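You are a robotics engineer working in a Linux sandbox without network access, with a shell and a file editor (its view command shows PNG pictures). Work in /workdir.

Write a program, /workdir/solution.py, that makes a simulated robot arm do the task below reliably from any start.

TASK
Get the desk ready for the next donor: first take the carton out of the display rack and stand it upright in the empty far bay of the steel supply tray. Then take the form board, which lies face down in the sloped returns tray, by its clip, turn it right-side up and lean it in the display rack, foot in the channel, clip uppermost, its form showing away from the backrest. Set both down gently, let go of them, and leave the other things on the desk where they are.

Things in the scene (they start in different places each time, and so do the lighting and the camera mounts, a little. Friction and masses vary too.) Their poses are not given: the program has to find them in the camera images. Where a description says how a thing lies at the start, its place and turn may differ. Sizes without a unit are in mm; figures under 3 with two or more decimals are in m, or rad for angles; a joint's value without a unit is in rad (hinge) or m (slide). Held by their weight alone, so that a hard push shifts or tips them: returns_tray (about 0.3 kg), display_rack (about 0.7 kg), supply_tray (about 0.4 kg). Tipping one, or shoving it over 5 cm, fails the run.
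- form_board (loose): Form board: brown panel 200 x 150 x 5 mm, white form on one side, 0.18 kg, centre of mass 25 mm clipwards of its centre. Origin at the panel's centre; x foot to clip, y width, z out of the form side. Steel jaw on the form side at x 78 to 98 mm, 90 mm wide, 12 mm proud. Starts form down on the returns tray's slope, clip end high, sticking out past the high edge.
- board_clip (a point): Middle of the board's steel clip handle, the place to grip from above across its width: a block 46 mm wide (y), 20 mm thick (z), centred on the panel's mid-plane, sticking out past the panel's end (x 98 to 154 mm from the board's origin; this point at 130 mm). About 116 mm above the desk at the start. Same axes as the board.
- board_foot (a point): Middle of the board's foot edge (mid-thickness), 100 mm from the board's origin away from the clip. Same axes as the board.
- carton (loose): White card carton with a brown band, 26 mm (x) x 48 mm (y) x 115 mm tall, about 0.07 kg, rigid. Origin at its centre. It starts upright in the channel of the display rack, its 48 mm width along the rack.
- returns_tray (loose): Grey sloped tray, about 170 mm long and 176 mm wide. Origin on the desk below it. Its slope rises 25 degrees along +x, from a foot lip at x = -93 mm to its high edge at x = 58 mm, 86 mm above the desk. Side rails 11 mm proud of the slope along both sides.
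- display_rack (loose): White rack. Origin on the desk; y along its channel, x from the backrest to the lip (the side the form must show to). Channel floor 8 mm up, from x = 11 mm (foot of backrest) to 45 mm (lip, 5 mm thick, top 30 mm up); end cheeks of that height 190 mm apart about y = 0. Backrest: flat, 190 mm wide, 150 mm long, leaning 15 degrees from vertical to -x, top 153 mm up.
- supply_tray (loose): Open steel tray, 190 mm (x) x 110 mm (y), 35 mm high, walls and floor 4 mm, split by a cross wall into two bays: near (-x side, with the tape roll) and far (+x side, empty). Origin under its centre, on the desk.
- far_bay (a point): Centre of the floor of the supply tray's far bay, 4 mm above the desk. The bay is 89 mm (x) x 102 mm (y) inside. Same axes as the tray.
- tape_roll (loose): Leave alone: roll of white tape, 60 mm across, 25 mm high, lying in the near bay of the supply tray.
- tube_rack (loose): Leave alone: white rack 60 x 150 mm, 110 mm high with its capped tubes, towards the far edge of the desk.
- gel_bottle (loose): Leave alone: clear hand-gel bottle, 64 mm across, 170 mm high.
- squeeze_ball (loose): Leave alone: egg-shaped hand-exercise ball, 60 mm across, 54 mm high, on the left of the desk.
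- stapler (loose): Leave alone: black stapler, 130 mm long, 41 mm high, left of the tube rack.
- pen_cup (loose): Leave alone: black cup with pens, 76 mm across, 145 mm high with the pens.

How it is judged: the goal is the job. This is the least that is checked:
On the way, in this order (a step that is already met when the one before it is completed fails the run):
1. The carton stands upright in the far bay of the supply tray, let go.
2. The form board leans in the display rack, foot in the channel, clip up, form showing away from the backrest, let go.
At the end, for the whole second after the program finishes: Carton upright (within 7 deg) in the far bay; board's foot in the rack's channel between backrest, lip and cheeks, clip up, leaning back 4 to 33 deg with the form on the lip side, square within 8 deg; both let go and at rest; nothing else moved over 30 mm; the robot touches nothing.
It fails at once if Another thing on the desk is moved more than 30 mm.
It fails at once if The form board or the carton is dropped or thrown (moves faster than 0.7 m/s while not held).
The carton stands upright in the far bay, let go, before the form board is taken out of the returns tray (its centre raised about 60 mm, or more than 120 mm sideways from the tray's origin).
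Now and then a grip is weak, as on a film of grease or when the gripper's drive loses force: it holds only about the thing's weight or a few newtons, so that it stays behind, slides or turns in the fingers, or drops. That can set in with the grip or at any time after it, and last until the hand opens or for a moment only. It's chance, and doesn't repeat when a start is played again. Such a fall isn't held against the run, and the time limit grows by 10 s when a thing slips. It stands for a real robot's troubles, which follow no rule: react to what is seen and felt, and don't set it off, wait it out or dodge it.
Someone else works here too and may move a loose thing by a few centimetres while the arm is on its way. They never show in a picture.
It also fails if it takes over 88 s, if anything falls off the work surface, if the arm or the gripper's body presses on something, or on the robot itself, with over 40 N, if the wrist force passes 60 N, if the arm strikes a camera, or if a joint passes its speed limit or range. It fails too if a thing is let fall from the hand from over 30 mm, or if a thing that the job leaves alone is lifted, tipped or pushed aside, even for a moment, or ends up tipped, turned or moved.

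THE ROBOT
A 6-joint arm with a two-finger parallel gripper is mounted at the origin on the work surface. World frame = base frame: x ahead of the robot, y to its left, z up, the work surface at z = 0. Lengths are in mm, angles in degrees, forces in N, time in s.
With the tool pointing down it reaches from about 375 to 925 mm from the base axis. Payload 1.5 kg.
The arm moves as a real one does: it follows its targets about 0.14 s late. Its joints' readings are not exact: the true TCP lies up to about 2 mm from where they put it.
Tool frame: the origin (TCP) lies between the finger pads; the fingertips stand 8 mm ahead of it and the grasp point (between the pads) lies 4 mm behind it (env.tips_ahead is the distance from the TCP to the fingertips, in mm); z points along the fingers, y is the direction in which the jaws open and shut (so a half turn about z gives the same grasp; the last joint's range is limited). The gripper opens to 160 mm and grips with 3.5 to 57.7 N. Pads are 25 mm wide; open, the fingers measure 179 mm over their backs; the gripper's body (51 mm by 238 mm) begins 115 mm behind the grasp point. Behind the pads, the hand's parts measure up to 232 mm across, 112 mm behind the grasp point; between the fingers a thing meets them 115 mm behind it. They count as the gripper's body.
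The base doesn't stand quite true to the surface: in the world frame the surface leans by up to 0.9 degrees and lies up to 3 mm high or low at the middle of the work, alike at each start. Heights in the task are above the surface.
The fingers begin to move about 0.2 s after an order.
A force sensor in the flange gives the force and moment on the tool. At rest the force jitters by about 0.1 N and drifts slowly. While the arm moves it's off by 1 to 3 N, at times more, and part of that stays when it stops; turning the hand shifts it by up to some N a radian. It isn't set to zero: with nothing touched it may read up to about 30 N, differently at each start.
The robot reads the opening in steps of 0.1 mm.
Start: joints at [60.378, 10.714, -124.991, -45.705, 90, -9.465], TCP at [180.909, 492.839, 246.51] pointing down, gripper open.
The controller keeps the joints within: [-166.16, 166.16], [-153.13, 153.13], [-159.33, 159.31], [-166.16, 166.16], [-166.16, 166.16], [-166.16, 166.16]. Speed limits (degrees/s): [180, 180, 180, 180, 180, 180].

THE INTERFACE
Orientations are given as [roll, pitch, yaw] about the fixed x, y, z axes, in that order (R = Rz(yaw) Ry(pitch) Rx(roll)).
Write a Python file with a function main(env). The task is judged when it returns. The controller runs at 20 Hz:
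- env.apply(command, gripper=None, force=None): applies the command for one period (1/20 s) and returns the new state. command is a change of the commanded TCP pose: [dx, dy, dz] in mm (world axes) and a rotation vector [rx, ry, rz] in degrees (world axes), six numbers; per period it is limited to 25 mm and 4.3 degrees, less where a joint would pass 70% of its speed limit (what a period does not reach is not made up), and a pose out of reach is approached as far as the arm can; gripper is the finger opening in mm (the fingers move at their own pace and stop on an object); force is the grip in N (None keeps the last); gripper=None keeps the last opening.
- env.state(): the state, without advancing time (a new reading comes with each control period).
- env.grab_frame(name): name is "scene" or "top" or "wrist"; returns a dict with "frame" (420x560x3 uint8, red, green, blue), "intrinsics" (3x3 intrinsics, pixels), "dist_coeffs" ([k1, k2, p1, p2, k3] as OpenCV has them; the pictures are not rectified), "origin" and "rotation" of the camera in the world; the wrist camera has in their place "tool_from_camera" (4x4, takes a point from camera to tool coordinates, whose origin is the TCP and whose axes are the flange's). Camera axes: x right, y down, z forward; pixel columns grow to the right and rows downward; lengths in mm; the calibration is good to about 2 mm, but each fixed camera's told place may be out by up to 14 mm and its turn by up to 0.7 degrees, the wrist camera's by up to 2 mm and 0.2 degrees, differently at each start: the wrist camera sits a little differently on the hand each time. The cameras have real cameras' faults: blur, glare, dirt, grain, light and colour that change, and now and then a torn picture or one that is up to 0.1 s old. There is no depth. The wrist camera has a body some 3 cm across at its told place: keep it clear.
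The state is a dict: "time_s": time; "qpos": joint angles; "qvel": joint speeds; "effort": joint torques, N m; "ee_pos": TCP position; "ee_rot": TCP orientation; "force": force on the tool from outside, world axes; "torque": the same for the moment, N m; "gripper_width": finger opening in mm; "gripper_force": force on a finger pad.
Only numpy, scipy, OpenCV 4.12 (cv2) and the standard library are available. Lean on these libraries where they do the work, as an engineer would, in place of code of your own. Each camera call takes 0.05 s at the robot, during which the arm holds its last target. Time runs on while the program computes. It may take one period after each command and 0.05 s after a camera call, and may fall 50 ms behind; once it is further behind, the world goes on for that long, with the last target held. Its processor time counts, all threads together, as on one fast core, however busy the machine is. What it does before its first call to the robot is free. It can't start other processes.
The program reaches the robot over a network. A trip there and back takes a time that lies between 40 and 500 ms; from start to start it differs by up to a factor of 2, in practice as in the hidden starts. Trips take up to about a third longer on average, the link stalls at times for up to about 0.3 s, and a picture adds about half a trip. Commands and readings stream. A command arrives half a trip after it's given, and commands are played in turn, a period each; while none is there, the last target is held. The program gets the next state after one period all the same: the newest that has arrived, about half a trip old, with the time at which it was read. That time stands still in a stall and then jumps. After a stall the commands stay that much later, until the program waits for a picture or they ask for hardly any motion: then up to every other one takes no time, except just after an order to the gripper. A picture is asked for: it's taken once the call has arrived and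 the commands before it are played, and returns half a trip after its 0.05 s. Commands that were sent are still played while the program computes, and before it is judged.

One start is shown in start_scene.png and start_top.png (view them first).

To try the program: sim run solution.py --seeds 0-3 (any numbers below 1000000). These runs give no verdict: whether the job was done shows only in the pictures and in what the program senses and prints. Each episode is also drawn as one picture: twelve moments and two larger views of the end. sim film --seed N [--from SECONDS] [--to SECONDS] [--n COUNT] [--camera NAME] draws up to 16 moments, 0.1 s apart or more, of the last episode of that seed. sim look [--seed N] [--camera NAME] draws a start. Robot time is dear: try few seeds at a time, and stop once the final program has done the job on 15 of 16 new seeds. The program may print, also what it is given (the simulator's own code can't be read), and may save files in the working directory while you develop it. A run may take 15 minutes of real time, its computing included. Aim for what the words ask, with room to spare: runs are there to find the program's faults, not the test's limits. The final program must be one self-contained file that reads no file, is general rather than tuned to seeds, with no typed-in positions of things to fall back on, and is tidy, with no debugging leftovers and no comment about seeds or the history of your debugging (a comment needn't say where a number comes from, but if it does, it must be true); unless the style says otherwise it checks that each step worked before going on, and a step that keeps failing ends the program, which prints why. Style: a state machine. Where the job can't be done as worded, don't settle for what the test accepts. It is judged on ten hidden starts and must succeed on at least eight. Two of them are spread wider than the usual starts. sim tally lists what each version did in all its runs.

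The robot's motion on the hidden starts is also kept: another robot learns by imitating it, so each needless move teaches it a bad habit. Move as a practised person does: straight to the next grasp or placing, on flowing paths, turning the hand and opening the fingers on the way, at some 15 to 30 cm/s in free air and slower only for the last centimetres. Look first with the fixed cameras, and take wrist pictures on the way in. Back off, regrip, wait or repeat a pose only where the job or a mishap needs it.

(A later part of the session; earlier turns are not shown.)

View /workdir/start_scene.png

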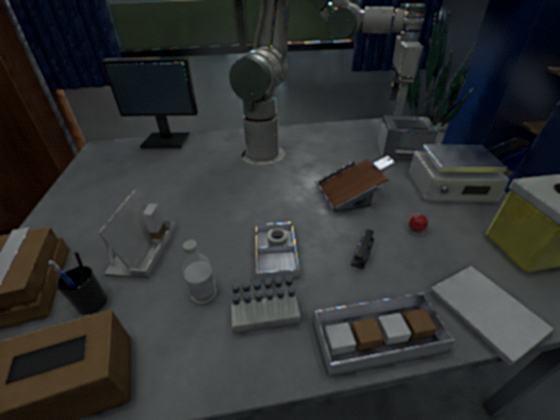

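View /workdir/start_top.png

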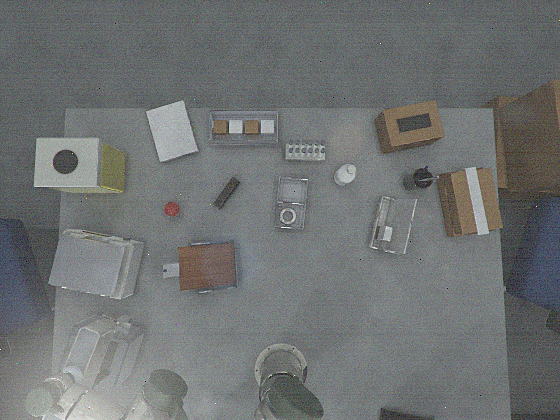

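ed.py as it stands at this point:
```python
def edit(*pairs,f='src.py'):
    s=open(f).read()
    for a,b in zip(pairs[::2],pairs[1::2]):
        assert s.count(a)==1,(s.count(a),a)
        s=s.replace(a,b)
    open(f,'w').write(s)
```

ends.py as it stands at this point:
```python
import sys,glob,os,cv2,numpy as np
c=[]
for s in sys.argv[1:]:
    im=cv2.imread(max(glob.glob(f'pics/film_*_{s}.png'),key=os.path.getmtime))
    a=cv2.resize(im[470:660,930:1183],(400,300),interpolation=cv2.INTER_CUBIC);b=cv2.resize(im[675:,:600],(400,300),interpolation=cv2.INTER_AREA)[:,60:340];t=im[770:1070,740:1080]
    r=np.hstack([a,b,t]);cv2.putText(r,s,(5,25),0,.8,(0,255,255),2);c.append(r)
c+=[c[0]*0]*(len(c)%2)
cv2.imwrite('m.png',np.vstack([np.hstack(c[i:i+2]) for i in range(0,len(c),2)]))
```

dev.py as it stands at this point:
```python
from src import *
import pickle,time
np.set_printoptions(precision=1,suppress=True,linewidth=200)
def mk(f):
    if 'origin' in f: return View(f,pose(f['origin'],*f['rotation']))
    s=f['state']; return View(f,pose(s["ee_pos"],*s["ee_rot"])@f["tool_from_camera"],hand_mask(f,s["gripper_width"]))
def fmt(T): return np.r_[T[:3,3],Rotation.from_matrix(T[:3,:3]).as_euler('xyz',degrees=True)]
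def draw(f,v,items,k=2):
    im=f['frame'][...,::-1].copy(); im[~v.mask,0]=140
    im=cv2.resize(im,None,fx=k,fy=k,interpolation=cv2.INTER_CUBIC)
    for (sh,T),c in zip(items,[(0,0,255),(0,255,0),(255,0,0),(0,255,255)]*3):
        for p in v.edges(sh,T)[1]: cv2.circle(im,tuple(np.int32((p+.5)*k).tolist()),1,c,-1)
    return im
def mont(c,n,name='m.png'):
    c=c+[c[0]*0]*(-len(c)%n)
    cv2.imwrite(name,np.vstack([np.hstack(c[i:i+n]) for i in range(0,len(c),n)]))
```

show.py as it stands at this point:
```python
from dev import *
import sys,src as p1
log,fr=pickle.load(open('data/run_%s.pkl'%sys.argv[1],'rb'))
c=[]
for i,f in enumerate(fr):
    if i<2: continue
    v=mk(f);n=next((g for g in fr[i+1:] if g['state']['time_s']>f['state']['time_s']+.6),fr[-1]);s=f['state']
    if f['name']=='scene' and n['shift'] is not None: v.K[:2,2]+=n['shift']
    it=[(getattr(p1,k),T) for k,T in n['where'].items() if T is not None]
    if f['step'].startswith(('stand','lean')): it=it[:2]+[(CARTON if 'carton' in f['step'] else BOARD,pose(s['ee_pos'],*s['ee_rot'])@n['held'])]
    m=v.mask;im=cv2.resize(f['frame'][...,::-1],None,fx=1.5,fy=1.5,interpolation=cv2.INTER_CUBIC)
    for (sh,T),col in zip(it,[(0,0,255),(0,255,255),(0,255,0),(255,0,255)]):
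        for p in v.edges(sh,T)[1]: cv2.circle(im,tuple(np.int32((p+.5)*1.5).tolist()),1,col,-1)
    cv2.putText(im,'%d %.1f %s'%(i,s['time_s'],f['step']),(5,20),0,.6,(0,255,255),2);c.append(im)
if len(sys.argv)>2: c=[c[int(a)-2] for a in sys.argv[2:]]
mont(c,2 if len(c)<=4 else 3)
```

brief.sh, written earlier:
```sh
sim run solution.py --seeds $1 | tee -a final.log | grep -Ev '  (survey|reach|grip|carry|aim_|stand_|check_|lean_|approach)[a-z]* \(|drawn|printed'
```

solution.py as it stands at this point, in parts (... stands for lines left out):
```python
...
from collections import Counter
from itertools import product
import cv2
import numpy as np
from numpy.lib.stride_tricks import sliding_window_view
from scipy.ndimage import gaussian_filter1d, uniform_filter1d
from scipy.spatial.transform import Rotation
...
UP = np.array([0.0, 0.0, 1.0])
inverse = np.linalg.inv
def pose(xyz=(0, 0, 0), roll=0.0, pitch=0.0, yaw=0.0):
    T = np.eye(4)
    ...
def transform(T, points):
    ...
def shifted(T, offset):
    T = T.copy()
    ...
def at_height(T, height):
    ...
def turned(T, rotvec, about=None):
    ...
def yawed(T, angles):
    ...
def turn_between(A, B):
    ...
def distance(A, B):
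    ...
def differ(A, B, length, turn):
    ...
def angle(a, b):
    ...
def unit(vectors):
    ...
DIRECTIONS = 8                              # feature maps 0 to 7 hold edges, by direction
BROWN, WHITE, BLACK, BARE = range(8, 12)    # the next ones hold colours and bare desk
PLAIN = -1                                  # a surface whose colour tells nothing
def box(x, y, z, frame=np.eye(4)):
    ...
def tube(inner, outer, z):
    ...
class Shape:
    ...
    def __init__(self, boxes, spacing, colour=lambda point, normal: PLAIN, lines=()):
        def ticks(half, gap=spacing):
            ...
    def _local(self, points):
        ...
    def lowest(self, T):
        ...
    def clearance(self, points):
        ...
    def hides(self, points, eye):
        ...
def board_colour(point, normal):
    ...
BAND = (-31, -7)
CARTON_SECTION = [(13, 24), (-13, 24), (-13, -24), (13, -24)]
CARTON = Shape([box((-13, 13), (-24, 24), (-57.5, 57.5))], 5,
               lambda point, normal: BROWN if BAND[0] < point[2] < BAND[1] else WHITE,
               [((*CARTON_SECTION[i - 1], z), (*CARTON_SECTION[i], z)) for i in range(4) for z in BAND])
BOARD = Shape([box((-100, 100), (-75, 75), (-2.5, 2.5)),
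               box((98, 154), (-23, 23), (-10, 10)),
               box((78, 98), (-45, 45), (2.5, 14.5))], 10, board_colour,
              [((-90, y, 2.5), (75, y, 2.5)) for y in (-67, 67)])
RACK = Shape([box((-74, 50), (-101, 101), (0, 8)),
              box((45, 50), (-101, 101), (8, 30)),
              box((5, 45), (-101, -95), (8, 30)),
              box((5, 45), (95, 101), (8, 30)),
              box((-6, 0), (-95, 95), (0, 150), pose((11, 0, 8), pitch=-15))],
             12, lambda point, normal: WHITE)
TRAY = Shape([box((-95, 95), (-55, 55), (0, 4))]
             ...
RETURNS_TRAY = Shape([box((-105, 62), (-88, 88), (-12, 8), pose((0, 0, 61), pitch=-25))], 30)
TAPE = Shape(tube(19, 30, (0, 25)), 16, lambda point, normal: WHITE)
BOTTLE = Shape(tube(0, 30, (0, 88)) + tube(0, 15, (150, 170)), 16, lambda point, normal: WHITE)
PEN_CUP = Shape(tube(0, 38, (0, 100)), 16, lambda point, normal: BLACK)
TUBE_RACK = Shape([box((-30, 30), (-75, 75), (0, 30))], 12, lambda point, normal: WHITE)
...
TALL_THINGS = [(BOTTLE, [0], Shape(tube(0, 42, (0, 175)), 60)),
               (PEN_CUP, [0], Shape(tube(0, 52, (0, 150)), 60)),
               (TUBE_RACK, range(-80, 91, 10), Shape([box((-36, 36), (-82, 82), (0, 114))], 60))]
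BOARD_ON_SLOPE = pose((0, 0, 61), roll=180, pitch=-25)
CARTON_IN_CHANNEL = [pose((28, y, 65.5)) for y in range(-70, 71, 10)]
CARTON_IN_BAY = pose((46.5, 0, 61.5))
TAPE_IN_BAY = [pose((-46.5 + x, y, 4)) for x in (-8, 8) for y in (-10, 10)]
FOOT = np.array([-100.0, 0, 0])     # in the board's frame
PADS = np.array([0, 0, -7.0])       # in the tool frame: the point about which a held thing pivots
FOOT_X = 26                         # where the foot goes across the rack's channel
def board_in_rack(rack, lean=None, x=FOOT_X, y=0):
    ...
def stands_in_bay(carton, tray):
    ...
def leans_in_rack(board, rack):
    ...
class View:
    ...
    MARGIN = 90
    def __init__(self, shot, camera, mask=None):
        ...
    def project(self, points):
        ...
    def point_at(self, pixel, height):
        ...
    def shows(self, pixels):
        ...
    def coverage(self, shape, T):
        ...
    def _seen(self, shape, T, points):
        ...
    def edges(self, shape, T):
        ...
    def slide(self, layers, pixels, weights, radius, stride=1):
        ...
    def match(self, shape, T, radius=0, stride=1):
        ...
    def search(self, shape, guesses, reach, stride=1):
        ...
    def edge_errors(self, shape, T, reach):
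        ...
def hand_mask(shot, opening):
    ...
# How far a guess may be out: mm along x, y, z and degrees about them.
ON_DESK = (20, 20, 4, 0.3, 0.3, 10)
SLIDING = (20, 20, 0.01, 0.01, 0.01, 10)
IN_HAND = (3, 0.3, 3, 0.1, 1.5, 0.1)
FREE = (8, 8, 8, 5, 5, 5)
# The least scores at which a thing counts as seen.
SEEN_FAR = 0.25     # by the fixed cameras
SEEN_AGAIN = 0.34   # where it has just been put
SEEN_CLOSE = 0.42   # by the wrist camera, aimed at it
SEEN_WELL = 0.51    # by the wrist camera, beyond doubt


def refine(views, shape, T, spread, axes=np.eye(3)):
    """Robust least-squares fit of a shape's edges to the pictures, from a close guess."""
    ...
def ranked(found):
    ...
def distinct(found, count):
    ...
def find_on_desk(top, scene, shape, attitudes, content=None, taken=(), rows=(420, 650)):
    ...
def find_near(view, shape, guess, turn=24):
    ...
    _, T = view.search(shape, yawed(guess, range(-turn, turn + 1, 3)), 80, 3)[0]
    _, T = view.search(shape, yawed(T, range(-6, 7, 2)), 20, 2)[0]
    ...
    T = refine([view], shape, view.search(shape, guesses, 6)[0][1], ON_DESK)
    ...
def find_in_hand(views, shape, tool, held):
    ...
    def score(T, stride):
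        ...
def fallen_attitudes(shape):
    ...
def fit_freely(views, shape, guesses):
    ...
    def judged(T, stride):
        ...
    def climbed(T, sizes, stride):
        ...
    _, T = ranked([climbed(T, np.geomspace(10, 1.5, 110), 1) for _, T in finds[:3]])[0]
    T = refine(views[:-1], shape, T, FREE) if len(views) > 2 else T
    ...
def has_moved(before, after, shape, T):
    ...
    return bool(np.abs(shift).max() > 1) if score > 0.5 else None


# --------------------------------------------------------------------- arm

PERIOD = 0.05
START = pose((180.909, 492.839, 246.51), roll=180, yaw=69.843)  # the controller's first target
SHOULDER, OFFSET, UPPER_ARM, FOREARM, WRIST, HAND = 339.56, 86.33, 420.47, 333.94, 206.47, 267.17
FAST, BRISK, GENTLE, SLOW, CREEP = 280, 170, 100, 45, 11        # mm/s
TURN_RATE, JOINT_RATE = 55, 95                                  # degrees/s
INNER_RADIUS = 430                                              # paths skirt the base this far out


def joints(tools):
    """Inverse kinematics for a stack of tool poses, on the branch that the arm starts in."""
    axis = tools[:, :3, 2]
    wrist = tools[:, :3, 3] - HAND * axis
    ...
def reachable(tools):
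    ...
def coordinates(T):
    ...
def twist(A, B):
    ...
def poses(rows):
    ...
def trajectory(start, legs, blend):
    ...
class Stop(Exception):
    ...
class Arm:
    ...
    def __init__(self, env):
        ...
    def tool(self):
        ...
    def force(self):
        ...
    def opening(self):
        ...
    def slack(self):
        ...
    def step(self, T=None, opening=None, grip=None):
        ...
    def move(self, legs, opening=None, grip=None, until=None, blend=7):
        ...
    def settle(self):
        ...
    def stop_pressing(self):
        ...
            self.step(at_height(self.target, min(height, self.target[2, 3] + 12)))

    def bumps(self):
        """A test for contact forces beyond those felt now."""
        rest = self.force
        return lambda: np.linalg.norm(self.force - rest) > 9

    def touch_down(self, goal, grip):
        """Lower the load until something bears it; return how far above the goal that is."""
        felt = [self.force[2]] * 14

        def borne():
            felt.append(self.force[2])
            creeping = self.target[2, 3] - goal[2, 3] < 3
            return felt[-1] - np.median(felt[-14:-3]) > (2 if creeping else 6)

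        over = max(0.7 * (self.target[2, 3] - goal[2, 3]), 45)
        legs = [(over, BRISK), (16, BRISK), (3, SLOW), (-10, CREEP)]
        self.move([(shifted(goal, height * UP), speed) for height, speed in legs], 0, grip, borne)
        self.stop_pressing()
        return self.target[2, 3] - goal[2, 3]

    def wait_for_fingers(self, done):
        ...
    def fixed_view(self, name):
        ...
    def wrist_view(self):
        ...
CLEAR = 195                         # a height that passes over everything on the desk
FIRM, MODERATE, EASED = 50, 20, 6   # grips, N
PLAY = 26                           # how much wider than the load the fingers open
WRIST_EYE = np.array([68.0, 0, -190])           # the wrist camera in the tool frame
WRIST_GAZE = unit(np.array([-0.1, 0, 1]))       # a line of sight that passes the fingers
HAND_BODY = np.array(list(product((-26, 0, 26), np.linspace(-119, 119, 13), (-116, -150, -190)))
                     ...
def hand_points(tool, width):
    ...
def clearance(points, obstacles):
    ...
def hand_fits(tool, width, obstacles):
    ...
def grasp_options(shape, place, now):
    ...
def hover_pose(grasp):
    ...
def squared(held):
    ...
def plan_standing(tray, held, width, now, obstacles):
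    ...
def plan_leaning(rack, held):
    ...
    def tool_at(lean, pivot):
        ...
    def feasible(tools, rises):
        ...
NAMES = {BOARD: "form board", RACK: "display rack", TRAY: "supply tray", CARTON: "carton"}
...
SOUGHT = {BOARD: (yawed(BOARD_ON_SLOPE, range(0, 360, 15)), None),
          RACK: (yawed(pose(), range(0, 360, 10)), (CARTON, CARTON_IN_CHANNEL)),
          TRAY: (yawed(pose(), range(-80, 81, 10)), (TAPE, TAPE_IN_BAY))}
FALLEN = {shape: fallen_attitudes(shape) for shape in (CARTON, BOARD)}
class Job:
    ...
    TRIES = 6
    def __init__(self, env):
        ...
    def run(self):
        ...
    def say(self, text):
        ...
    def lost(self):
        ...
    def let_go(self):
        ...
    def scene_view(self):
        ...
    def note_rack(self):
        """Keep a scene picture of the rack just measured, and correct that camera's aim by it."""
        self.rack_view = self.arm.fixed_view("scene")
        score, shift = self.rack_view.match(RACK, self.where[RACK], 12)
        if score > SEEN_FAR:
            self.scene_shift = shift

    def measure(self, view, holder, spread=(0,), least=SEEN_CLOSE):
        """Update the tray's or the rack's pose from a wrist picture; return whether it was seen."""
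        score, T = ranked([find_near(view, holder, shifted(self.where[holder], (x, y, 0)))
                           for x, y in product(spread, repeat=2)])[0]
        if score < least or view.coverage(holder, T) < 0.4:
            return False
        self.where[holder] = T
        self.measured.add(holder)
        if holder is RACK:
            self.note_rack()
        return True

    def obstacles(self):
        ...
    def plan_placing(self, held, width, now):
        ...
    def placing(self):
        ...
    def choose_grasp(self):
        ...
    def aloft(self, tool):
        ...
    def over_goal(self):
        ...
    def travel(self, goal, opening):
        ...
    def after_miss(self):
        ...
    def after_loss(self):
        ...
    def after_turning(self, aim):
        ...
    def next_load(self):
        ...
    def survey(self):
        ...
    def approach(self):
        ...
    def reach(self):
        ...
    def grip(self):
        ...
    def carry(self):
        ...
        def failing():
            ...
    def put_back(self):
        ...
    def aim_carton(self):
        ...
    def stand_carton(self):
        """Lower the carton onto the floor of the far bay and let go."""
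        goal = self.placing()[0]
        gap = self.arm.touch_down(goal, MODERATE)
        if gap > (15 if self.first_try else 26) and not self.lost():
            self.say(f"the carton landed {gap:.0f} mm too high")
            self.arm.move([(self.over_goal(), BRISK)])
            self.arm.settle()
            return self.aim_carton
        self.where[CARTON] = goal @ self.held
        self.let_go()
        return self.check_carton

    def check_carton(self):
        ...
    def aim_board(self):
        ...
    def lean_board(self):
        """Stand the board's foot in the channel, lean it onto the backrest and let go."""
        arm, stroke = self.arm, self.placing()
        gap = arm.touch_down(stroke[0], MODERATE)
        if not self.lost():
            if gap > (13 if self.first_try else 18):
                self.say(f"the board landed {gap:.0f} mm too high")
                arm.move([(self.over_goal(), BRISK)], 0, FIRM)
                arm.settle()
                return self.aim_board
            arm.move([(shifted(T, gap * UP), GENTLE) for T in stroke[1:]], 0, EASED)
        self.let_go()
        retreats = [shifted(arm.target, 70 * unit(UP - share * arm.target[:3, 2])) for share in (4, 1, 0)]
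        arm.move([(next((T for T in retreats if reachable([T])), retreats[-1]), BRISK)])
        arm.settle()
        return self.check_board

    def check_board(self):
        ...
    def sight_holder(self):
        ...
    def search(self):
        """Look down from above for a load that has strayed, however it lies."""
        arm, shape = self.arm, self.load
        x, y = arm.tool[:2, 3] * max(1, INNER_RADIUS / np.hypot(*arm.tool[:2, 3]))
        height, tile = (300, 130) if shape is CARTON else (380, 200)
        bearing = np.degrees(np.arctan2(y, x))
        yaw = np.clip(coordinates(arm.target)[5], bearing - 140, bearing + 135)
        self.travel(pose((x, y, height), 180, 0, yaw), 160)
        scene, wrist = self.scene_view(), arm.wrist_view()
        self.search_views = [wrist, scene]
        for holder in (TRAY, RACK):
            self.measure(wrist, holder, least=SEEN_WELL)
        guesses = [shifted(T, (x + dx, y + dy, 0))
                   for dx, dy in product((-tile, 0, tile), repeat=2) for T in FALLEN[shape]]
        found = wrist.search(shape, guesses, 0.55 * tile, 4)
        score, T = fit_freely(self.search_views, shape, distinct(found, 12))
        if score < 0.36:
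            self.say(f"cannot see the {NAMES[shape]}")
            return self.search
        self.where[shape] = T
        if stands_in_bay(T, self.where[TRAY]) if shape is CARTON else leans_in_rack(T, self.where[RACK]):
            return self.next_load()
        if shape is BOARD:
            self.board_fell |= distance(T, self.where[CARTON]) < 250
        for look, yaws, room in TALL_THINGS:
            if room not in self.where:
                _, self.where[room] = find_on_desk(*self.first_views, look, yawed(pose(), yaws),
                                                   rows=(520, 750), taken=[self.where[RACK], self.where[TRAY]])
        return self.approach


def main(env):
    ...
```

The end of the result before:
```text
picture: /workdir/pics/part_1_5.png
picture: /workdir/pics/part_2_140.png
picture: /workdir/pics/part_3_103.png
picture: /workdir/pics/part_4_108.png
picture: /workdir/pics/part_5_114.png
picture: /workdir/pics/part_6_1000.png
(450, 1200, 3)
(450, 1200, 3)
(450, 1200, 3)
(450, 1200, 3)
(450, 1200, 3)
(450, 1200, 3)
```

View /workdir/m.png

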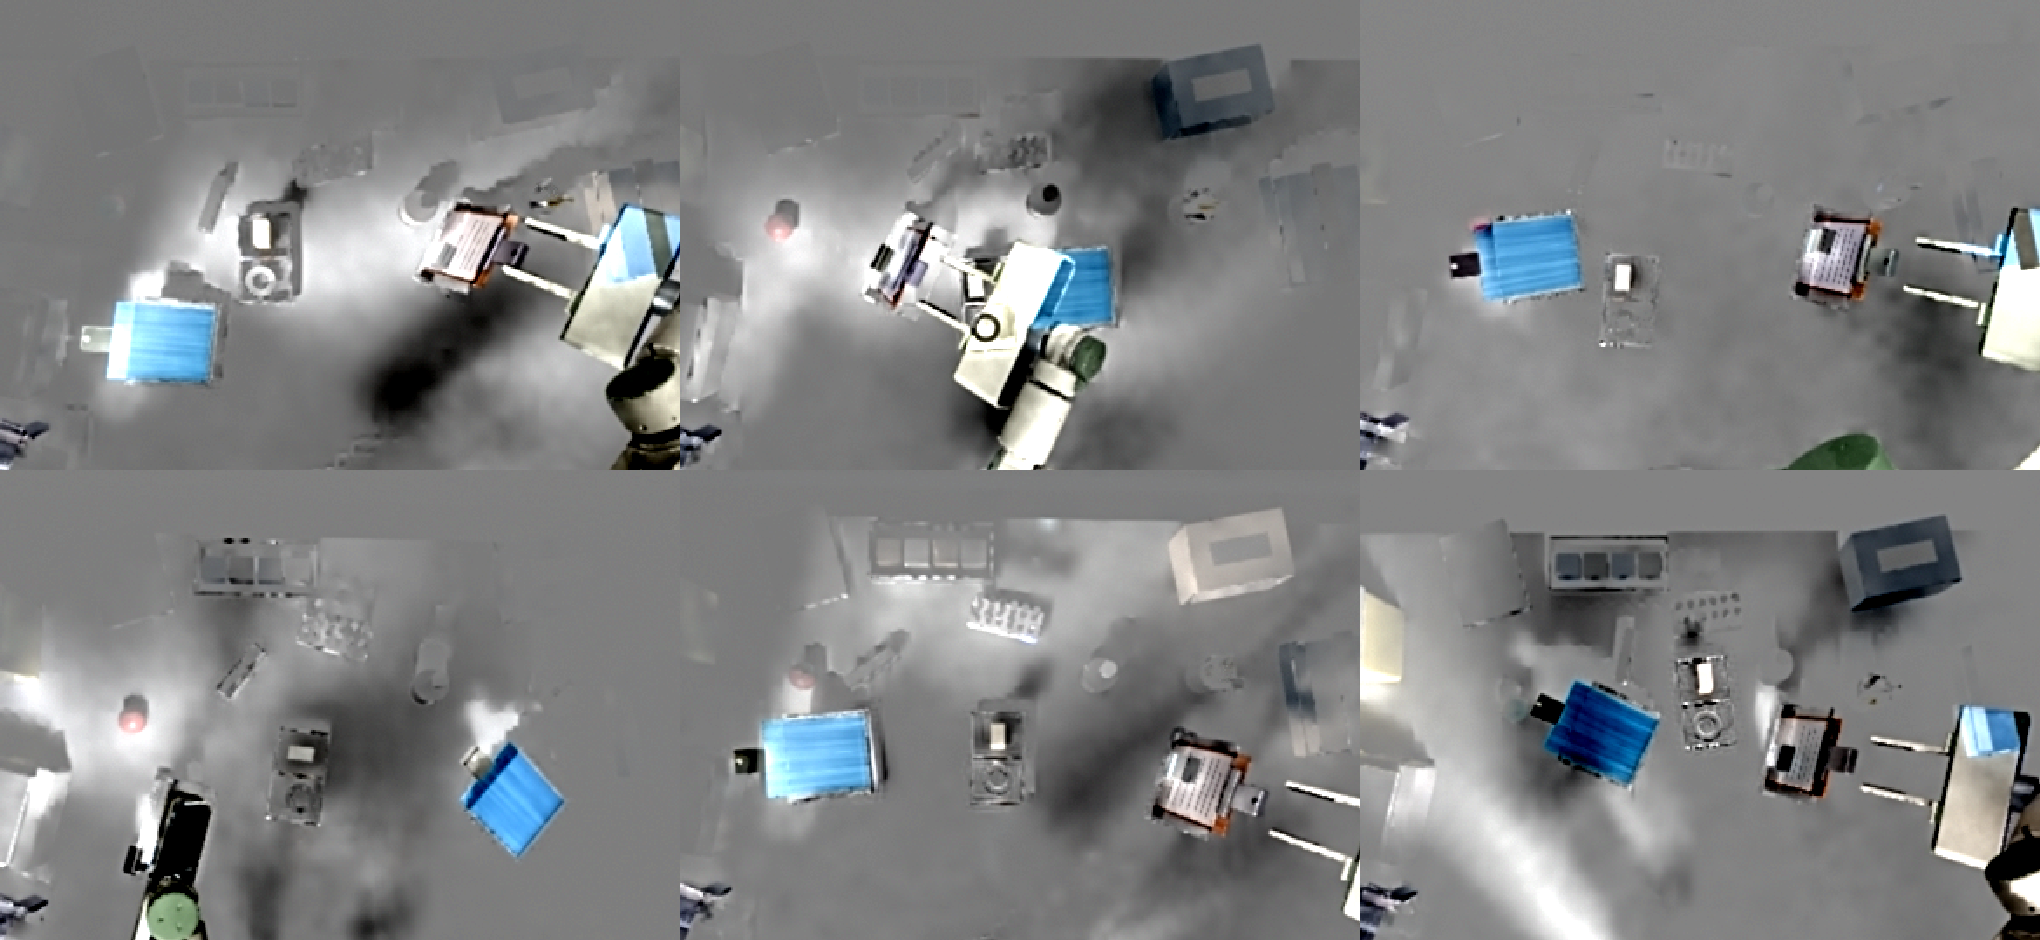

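```bash
cd /workdir; python3 - <<'E'
from ed import edit
edit('''    def touch_down(self, goal, grip):
        """Lower the load until something bears it; return how far above the goal that is."""''','''    def touch_down(self, goal, grip, lost):
        """Lower the load until it is borne or lost; return how far above the goal that is."""''',
'''        self.move([(shifted(goal, height * UP), speed) for height, speed in legs], 0, grip, borne)''','''        self.move([(shifted(goal, height * UP), speed) for height, speed in legs], 0, grip,
                  until=lambda: borne() or lost())''',
"touch_down(goal, MODERATE)","touch_down(goal, MODERATE, self.lost)","touch_down(stroke[0], MODERATE)","touch_down(stroke[0], MODERATE, self.lost)",
'''        if gap > (15 if''','''        # Landing high again after a fresh look, but below the rim, means the carton sits low in the hand.
        if gap > (15 if''',
"if score < 0.36:","if score < SEEN_AGAIN:","# where it has just been put","# where it has just been put or has fallen",
'''        for look, yaws, room in TALL_THINGS:
            if room not in self.where:
                _, self.where[room] = find_on_desk(*self.first_views, look, yawed(pose(), yaws),
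                                                   rows=(520, 750), taken=[self.where[RACK], self.where[TRAY]])
''','''        self.note_tall_things()
''','''    def measure(self''','''    def note_tall_things(self):
        """Find the things that a hand reaching low could knock over."""
        holders = [self.where[RACK], self.where[TRAY]]
        for look, yaws, room in TALL_THINGS:
            if room not in self.where:
                _, self.where[room] = find_on_desk(*self.first_views, look, yawed(pose(), yaws),
                                                   taken=holders, rows=(520, 750))

    def measure(self''',"                                          # paths skirt","                                          # paths skirt",
'''SHOULDER, OFFSET, UPPER''','''# Link lengths, fitted to the robot's own joint and TCP readings.
SHOULDER, OFFSET, UPPER''')
E
grep -v '#DBG' src.py > solution.py; grep -n -e 'fmt(' -e 'print(' -e seed solution.py; : > final.log; bash brief.sh 2000-2005; python3 ends.py 2000 2001 2002 2003 2004 2005
```

View /workdir/m.png

```text
861:        print(f"{self.arm.env.state()['time_s']:5.1f} s  {text}")
1225:        print(f"stopped: {reason}")
seed 2000: ran (32.33 s, 2.92 s of it while the program computed)
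  peaks (forces smoothed over 0.04 s; joint_speed as a share of its limit): {'wrist_N': 14.3, 'joint_speed': 0.33}
     11.2 s  cannot see the tray from here
     11.2 s  sight_holder (carton)
     31.0 s  done
seed 2001: ran (30.99 s, 2.62 s of it while the program computed)
  peaks (forces smoothed over 0.04 s; joint_speed as a share of its limit): {'wrist_N': 17.41, 'joint_speed': 0.3}
     29.7 s  done
seed 2002: ran (29.67 s, 2.09 s of it while the program computed)
  peaks (forces smoothed over 0.04 s; joint_speed as a share of its limit): {'wrist_N': 12.39, 'joint_speed': 0.28}
     28.3 s  done
seed 2003: ran (28.62 s, 2.42 s of it while the program computed)
  peaks (forces smoothed over 0.04 s; joint_speed as a share of its limit): {'wrist_N': 10.57, 'joint_speed': 0.37}
     27.3 s  done
seed 2004: ran (31.77 s, 2.43 s of it while the program computed)
  peaks (forces smoothed over 0.04 s; joint_speed as a share of its limit): {'wrist_N': 12.81, 'joint_speed': 0.28}
     30.4 s  done
seed 2005: ran (27.42 s, 2.68 s of it while the program computed)
  peaks (forces smoothed over 0.04 s; joint_speed as a share of its limit): {'wrist_N': 10.79, 'joint_speed': 0.41}
     26.1 s  done
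6 run
```

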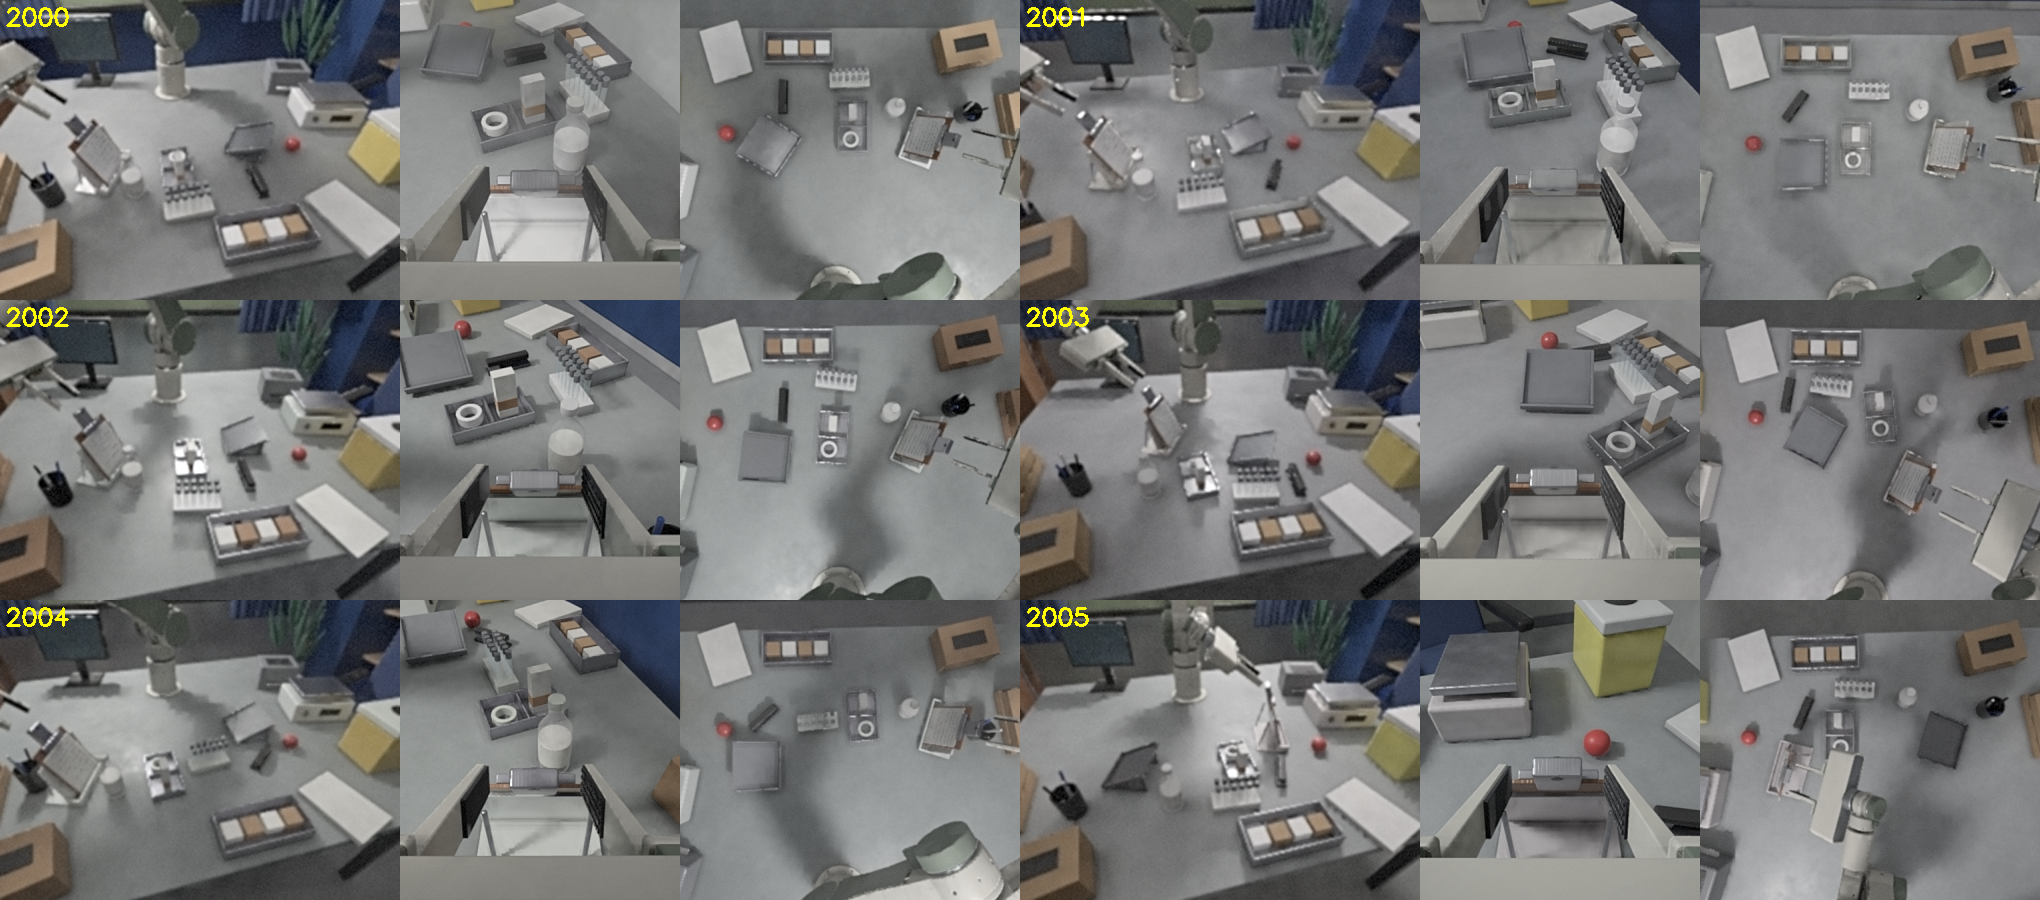

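```bash
cd /workdir; sim film --seed 2000 --from 10.9 --to 13.3 --n 4 --camera wrist | awk '{print $2}' | xargs -I{} cp {} m2.png; bash brief.sh 2006-2010; python3 ends.py 2006 2007 2008 2009 2010
```

View /workdir/m2.png

View /workdir/m.png

```text
seed 2006: ran (27.81 s, 2.78 s of it while the program computed)
  peaks (forces smoothed over 0.04 s; joint_speed as a share of its limit): {'wrist_N': 9.99, 'joint_speed': 0.53}
     26.5 s  done
seed 2007: ran (31.27 s, 2.62 s of it while the program computed)
  peaks (forces smoothed over 0.04 s; joint_speed as a share of its limit): {'wrist_N': 14.85, 'joint_speed': 0.27}
     29.9 s  done
seed 2008: ran (30.54 s, 2.31 s of it while the program computed)
  peaks (forces smoothed over 0.04 s; joint_speed as a share of its limit): {'wrist_N': 16.86, 'joint_speed': 0.31}
     29.2 s  done
seed 2009: ran (25.62 s, 1.93 s of it while the program computed)
  peaks (forces smoothed over 0.04 s; joint_speed as a share of its limit): {'wrist_N': 13.89, 'joint_speed': 0.38}
     24.3 s  done
seed 2010: ran (28.03 s, 2.23 s of it while the program computed)
  peaks (forces smoothed over 0.04 s; joint_speed as a share of its limit): {'wrist_N': 11.09, 'joint_speed': 0.41}
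     26.7 s  done
5 run
```

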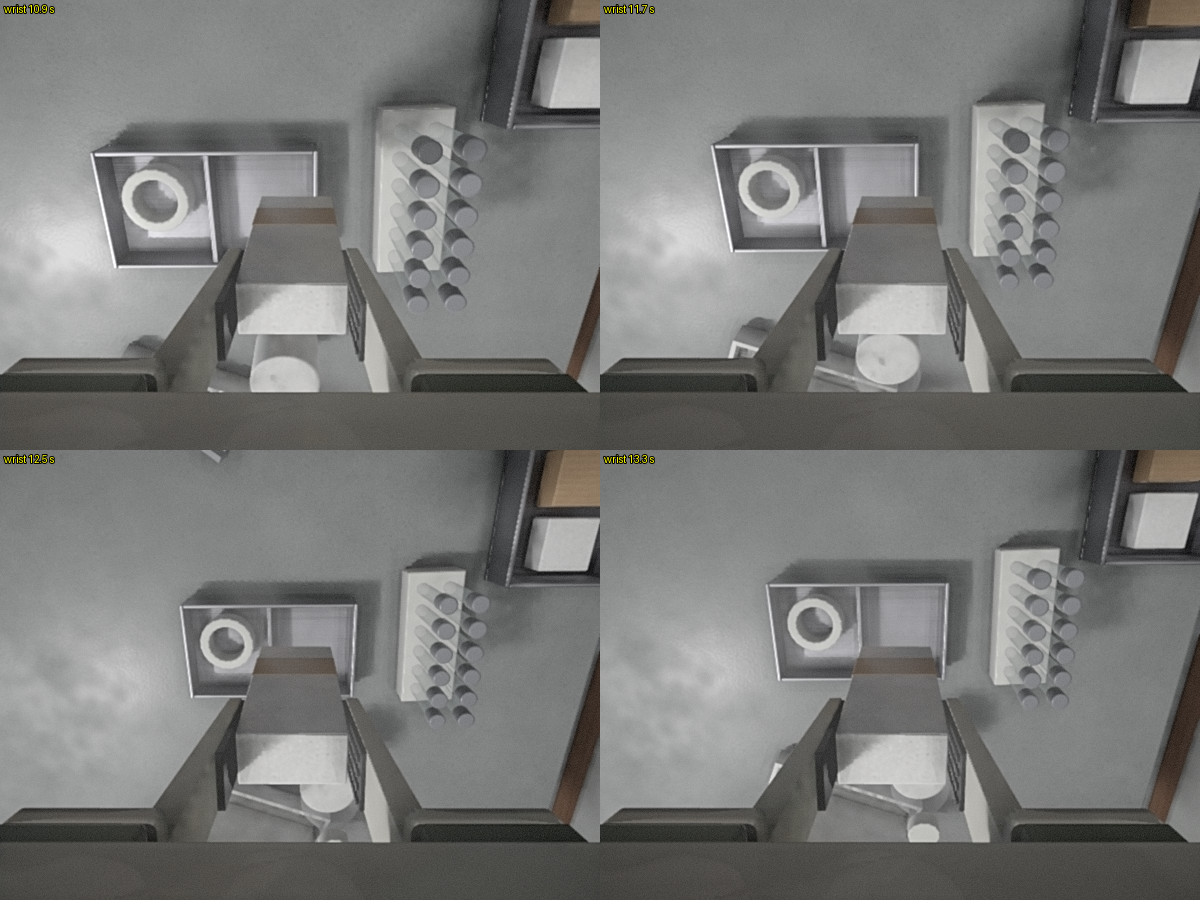

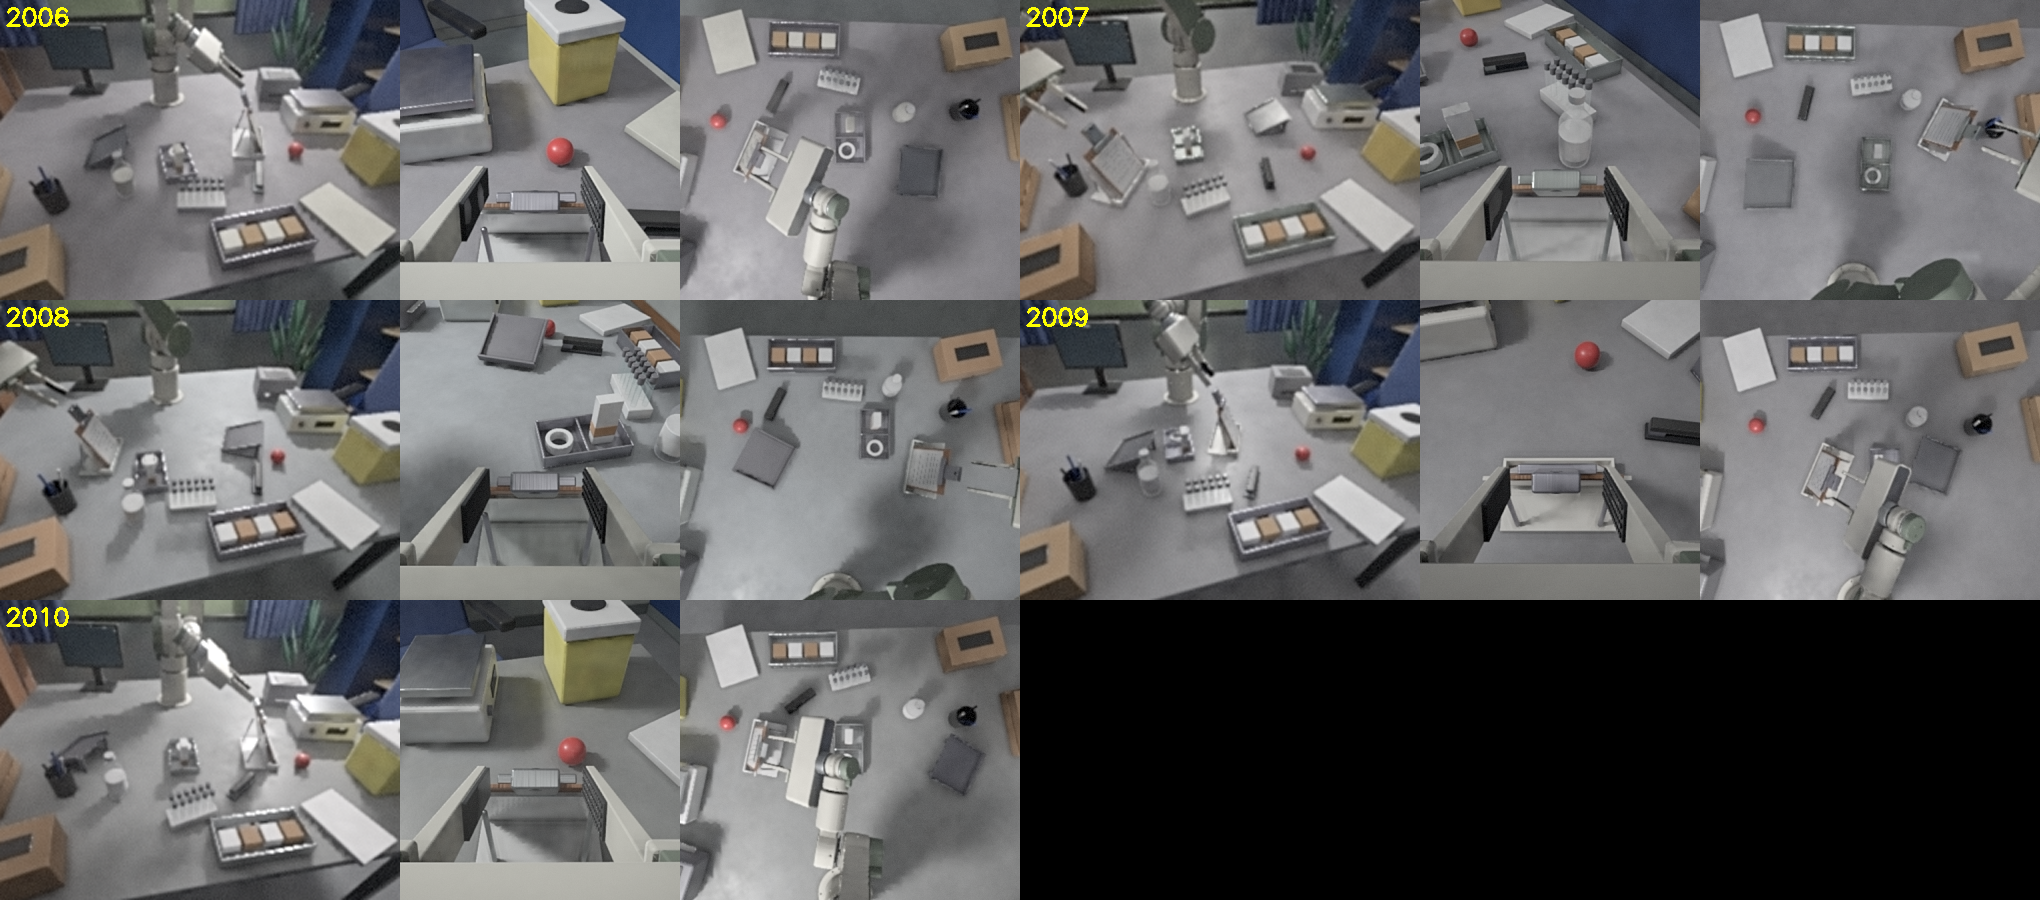

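```bash
cd /workdir; cat > t10.py <<'E'
from dev import *
import glob
from multiprocessing import Pool
def one(p):
    log,fr=pickle.load(open(p,'rb'));r=np.random.default_rng(1);out=[];seen=set()
    for i,f in enumerate(fr[:-1]):
        if f['name']!='wrist':continue
        k='TRAY' if f['step'].startswith(('aim_c','stand_c')) else ('RACK' if 'carton' in f['step'] else 'BOARD') if f['step'].startswith('approach') else None
        if k is None or k in seen: continue
        seen.add(k);v=mk(f);sh=globals()[k];s=f['state']
        if k=='TRAY': v.blockers=[(CARTON,pose(s['ee_pos'],*s['ee_rot'])@f['held'])]
        T=fr[i+1]['where'][k]
        if v.coverage(sh,T)<.6: continue
        t=time.process_time()
        for n in range(30):
            G=pose(T[:3,3]*[1,1,0]+[*r.uniform(-45,45,2),0],yaw=fmt(T)[5]+r.uniform(-10,10))@(BOARD_ON_SLOPE if k=='BOARD' else np.eye(4))
            sc,F=find_near(v,sh,G);out.append((k,sc,distance(F,T),(time.process_time()-t)/(n+1)))
    return out
R=sum(Pool(4).map(one,glob.glob('data/run_*')),[])
for k in ('RACK','TRAY','BOARD'):
    a=np.array([x[1:] for x in R if x[0]==k]);b=a[a[:,1]>5];print(k,len(a),'min good score %.2f'%a[a[:,1]<=5,0].min(),'t %.2f'%a[:,2].mean(),'bad',len(b),[(round(float(s),2),round(d)) for s,d,_ in b])
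E
OMP_NUM_THREADS=1 python3 t10.py
```

```text
RACK 360 min good score 0.54 t 0.08 bad 0 []
TRAY 330 min good score 0.52 t 0.05 bad 0 []
BOARD 360 min good score 0.59 t 0.07 bad 0 []
```

```bash
cd /workdir; cat src.py harness.py > trial.py; cat >> trial.py <<'E'
def stand_carton(self): raise Stop('enough')
Job.stand_carton=stand_carton
E
sim run trial.py --seeds 2000 | tee o.txt; t=$(awk '/tag/{print $2}' o.txt); python3 show.py $t
```

View /workdir/m.png

```text
seed 2000: ran (14.52 s, 1.78 s of it while the program computed)
  peaks (forces smoothed over 0.04 s; joint_speed as a share of its limit): {'wrist_N': 4.4, 'joint_speed': 0.2}
  printed:
      0.0 s  survey (carton)
    form board 0.71 [556.8 263.1  61.  180.  -25.   57. ]
    display rack 0.52 [ 575.2 -311.3   -0.     0.     0.    70. ]
    supply tray 0.57 [638.1 -38.8   0.    0.    0.    0. ]
      1.2 s  approach (carton)
    rack 0.57 [ 568.9 -315.5    1.9   -0.    -0.    68.9]
    load 0.47 [ 630.3 -308.4   67.4   -0.    -0.    68.1]
      5.7 s  reach (carton)
      7.0 s  grip (carton)
    shift 0.28 [-4.  1.]
      7.6 s  carry (carton)
     10.5 s  aim_carton (carton)
    inhand [ 0.  0.  0.  0.  0. -0.]
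    supply tray 0.36 1.0 [635.1 -41.1   0.4  -0.   -0.    4. ]
     10.8 s  cannot see the tray from here
     10.8 s  sight_holder (carton)
    supply tray 0.5 1.0 [607.5 -45.6   1.2   0.    0.1   0.4]
     13.2 s  stand_carton (carton)
    stopped enough
    tag 91904
seed 2000 drawn, picture: /workdir/pics/film_33_2000.png
1 run
```

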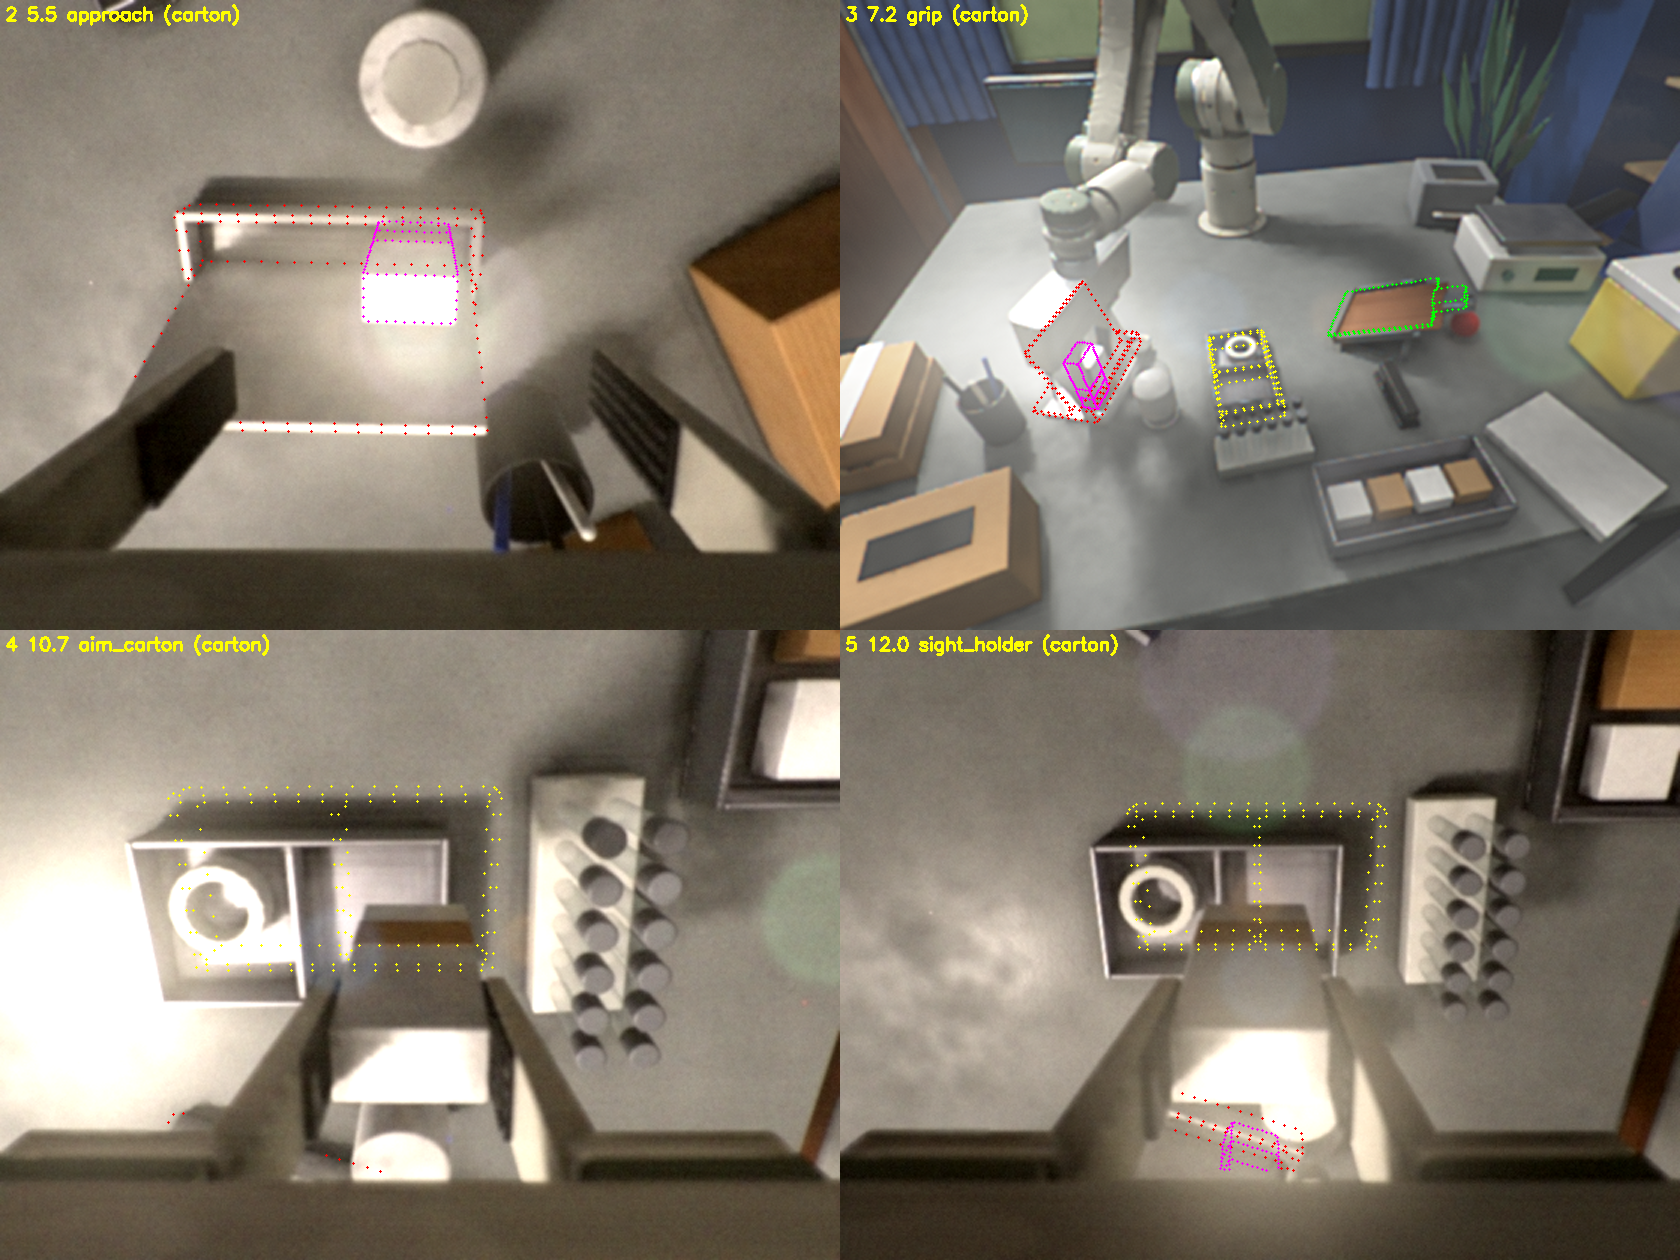

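```bash
cd /workdir; cat > t11.py <<'E'
from dev import *
log,fr=pickle.load(open('data/run_91904.pkl','rb'));c=[]
for f in fr[4:6]:
    v=mk(f);s=f['state'];v.blockers=[(CARTON,pose(s['ee_pos'],*s['ee_rot'])@f['held'])];G=f['where']['TRAY']
    print([(round(s,2),fmt(T)[[0,1,5]]) for s,T in v.search(TRAY,yawed(G,range(-24,25,3)),80,3)[:3]])
    s0,T0=find_near(v,TRAY,G);print('as run',round(s0,2),fmt(T0))
    r=v.search(TRAY,[pose((x,y,0),yaw=a) for x in range(585,640,8) for y in range(-85,-30,8) for a in (-1,0,1)],6)
    print([(round(v.match(TRAY,T)[0],2),fmt(T)[[0,1,5]]) for T in distinct(r,3)]);c.append(draw(f,v,[(TRAY,T0),(TRAY,r[0][1])],3)[250:850,200:1150])
mont(c,2)
E
python3 t11.py
```

View /workdir/m.png

```text
[(0.37, array([635.1, -41.8,   3. ])), (0.36, array([634.9, -44.8,   0. ])), (0.33, array([610.8, -59.9,   6. ]))]
as run 0.36 [635.1 -41.1   0.4  -0.   -0.    4. ]
[(0.47, array([609.3, -65.9,   0. ])), (0.4, array([635.2, -64.8,   0. ])), (0.3, array([607.3, -40.9,  -1. ]))]
[(0.44, array([605.8, -42.5,   3. ])), (0.44, array([605.2, -61.4,   0. ])), (0.44, array([609.1, -53.8,   6. ]))]
as run 0.5 [607.5 -45.6   1.2   0.    0.1   0.4]
[(0.56, array([607.2, -65.1,   0. ])), (0.42, array([631.8, -41.9,   0. ])), (0.31, array([591.9, -43.2,   0. ]))]
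```

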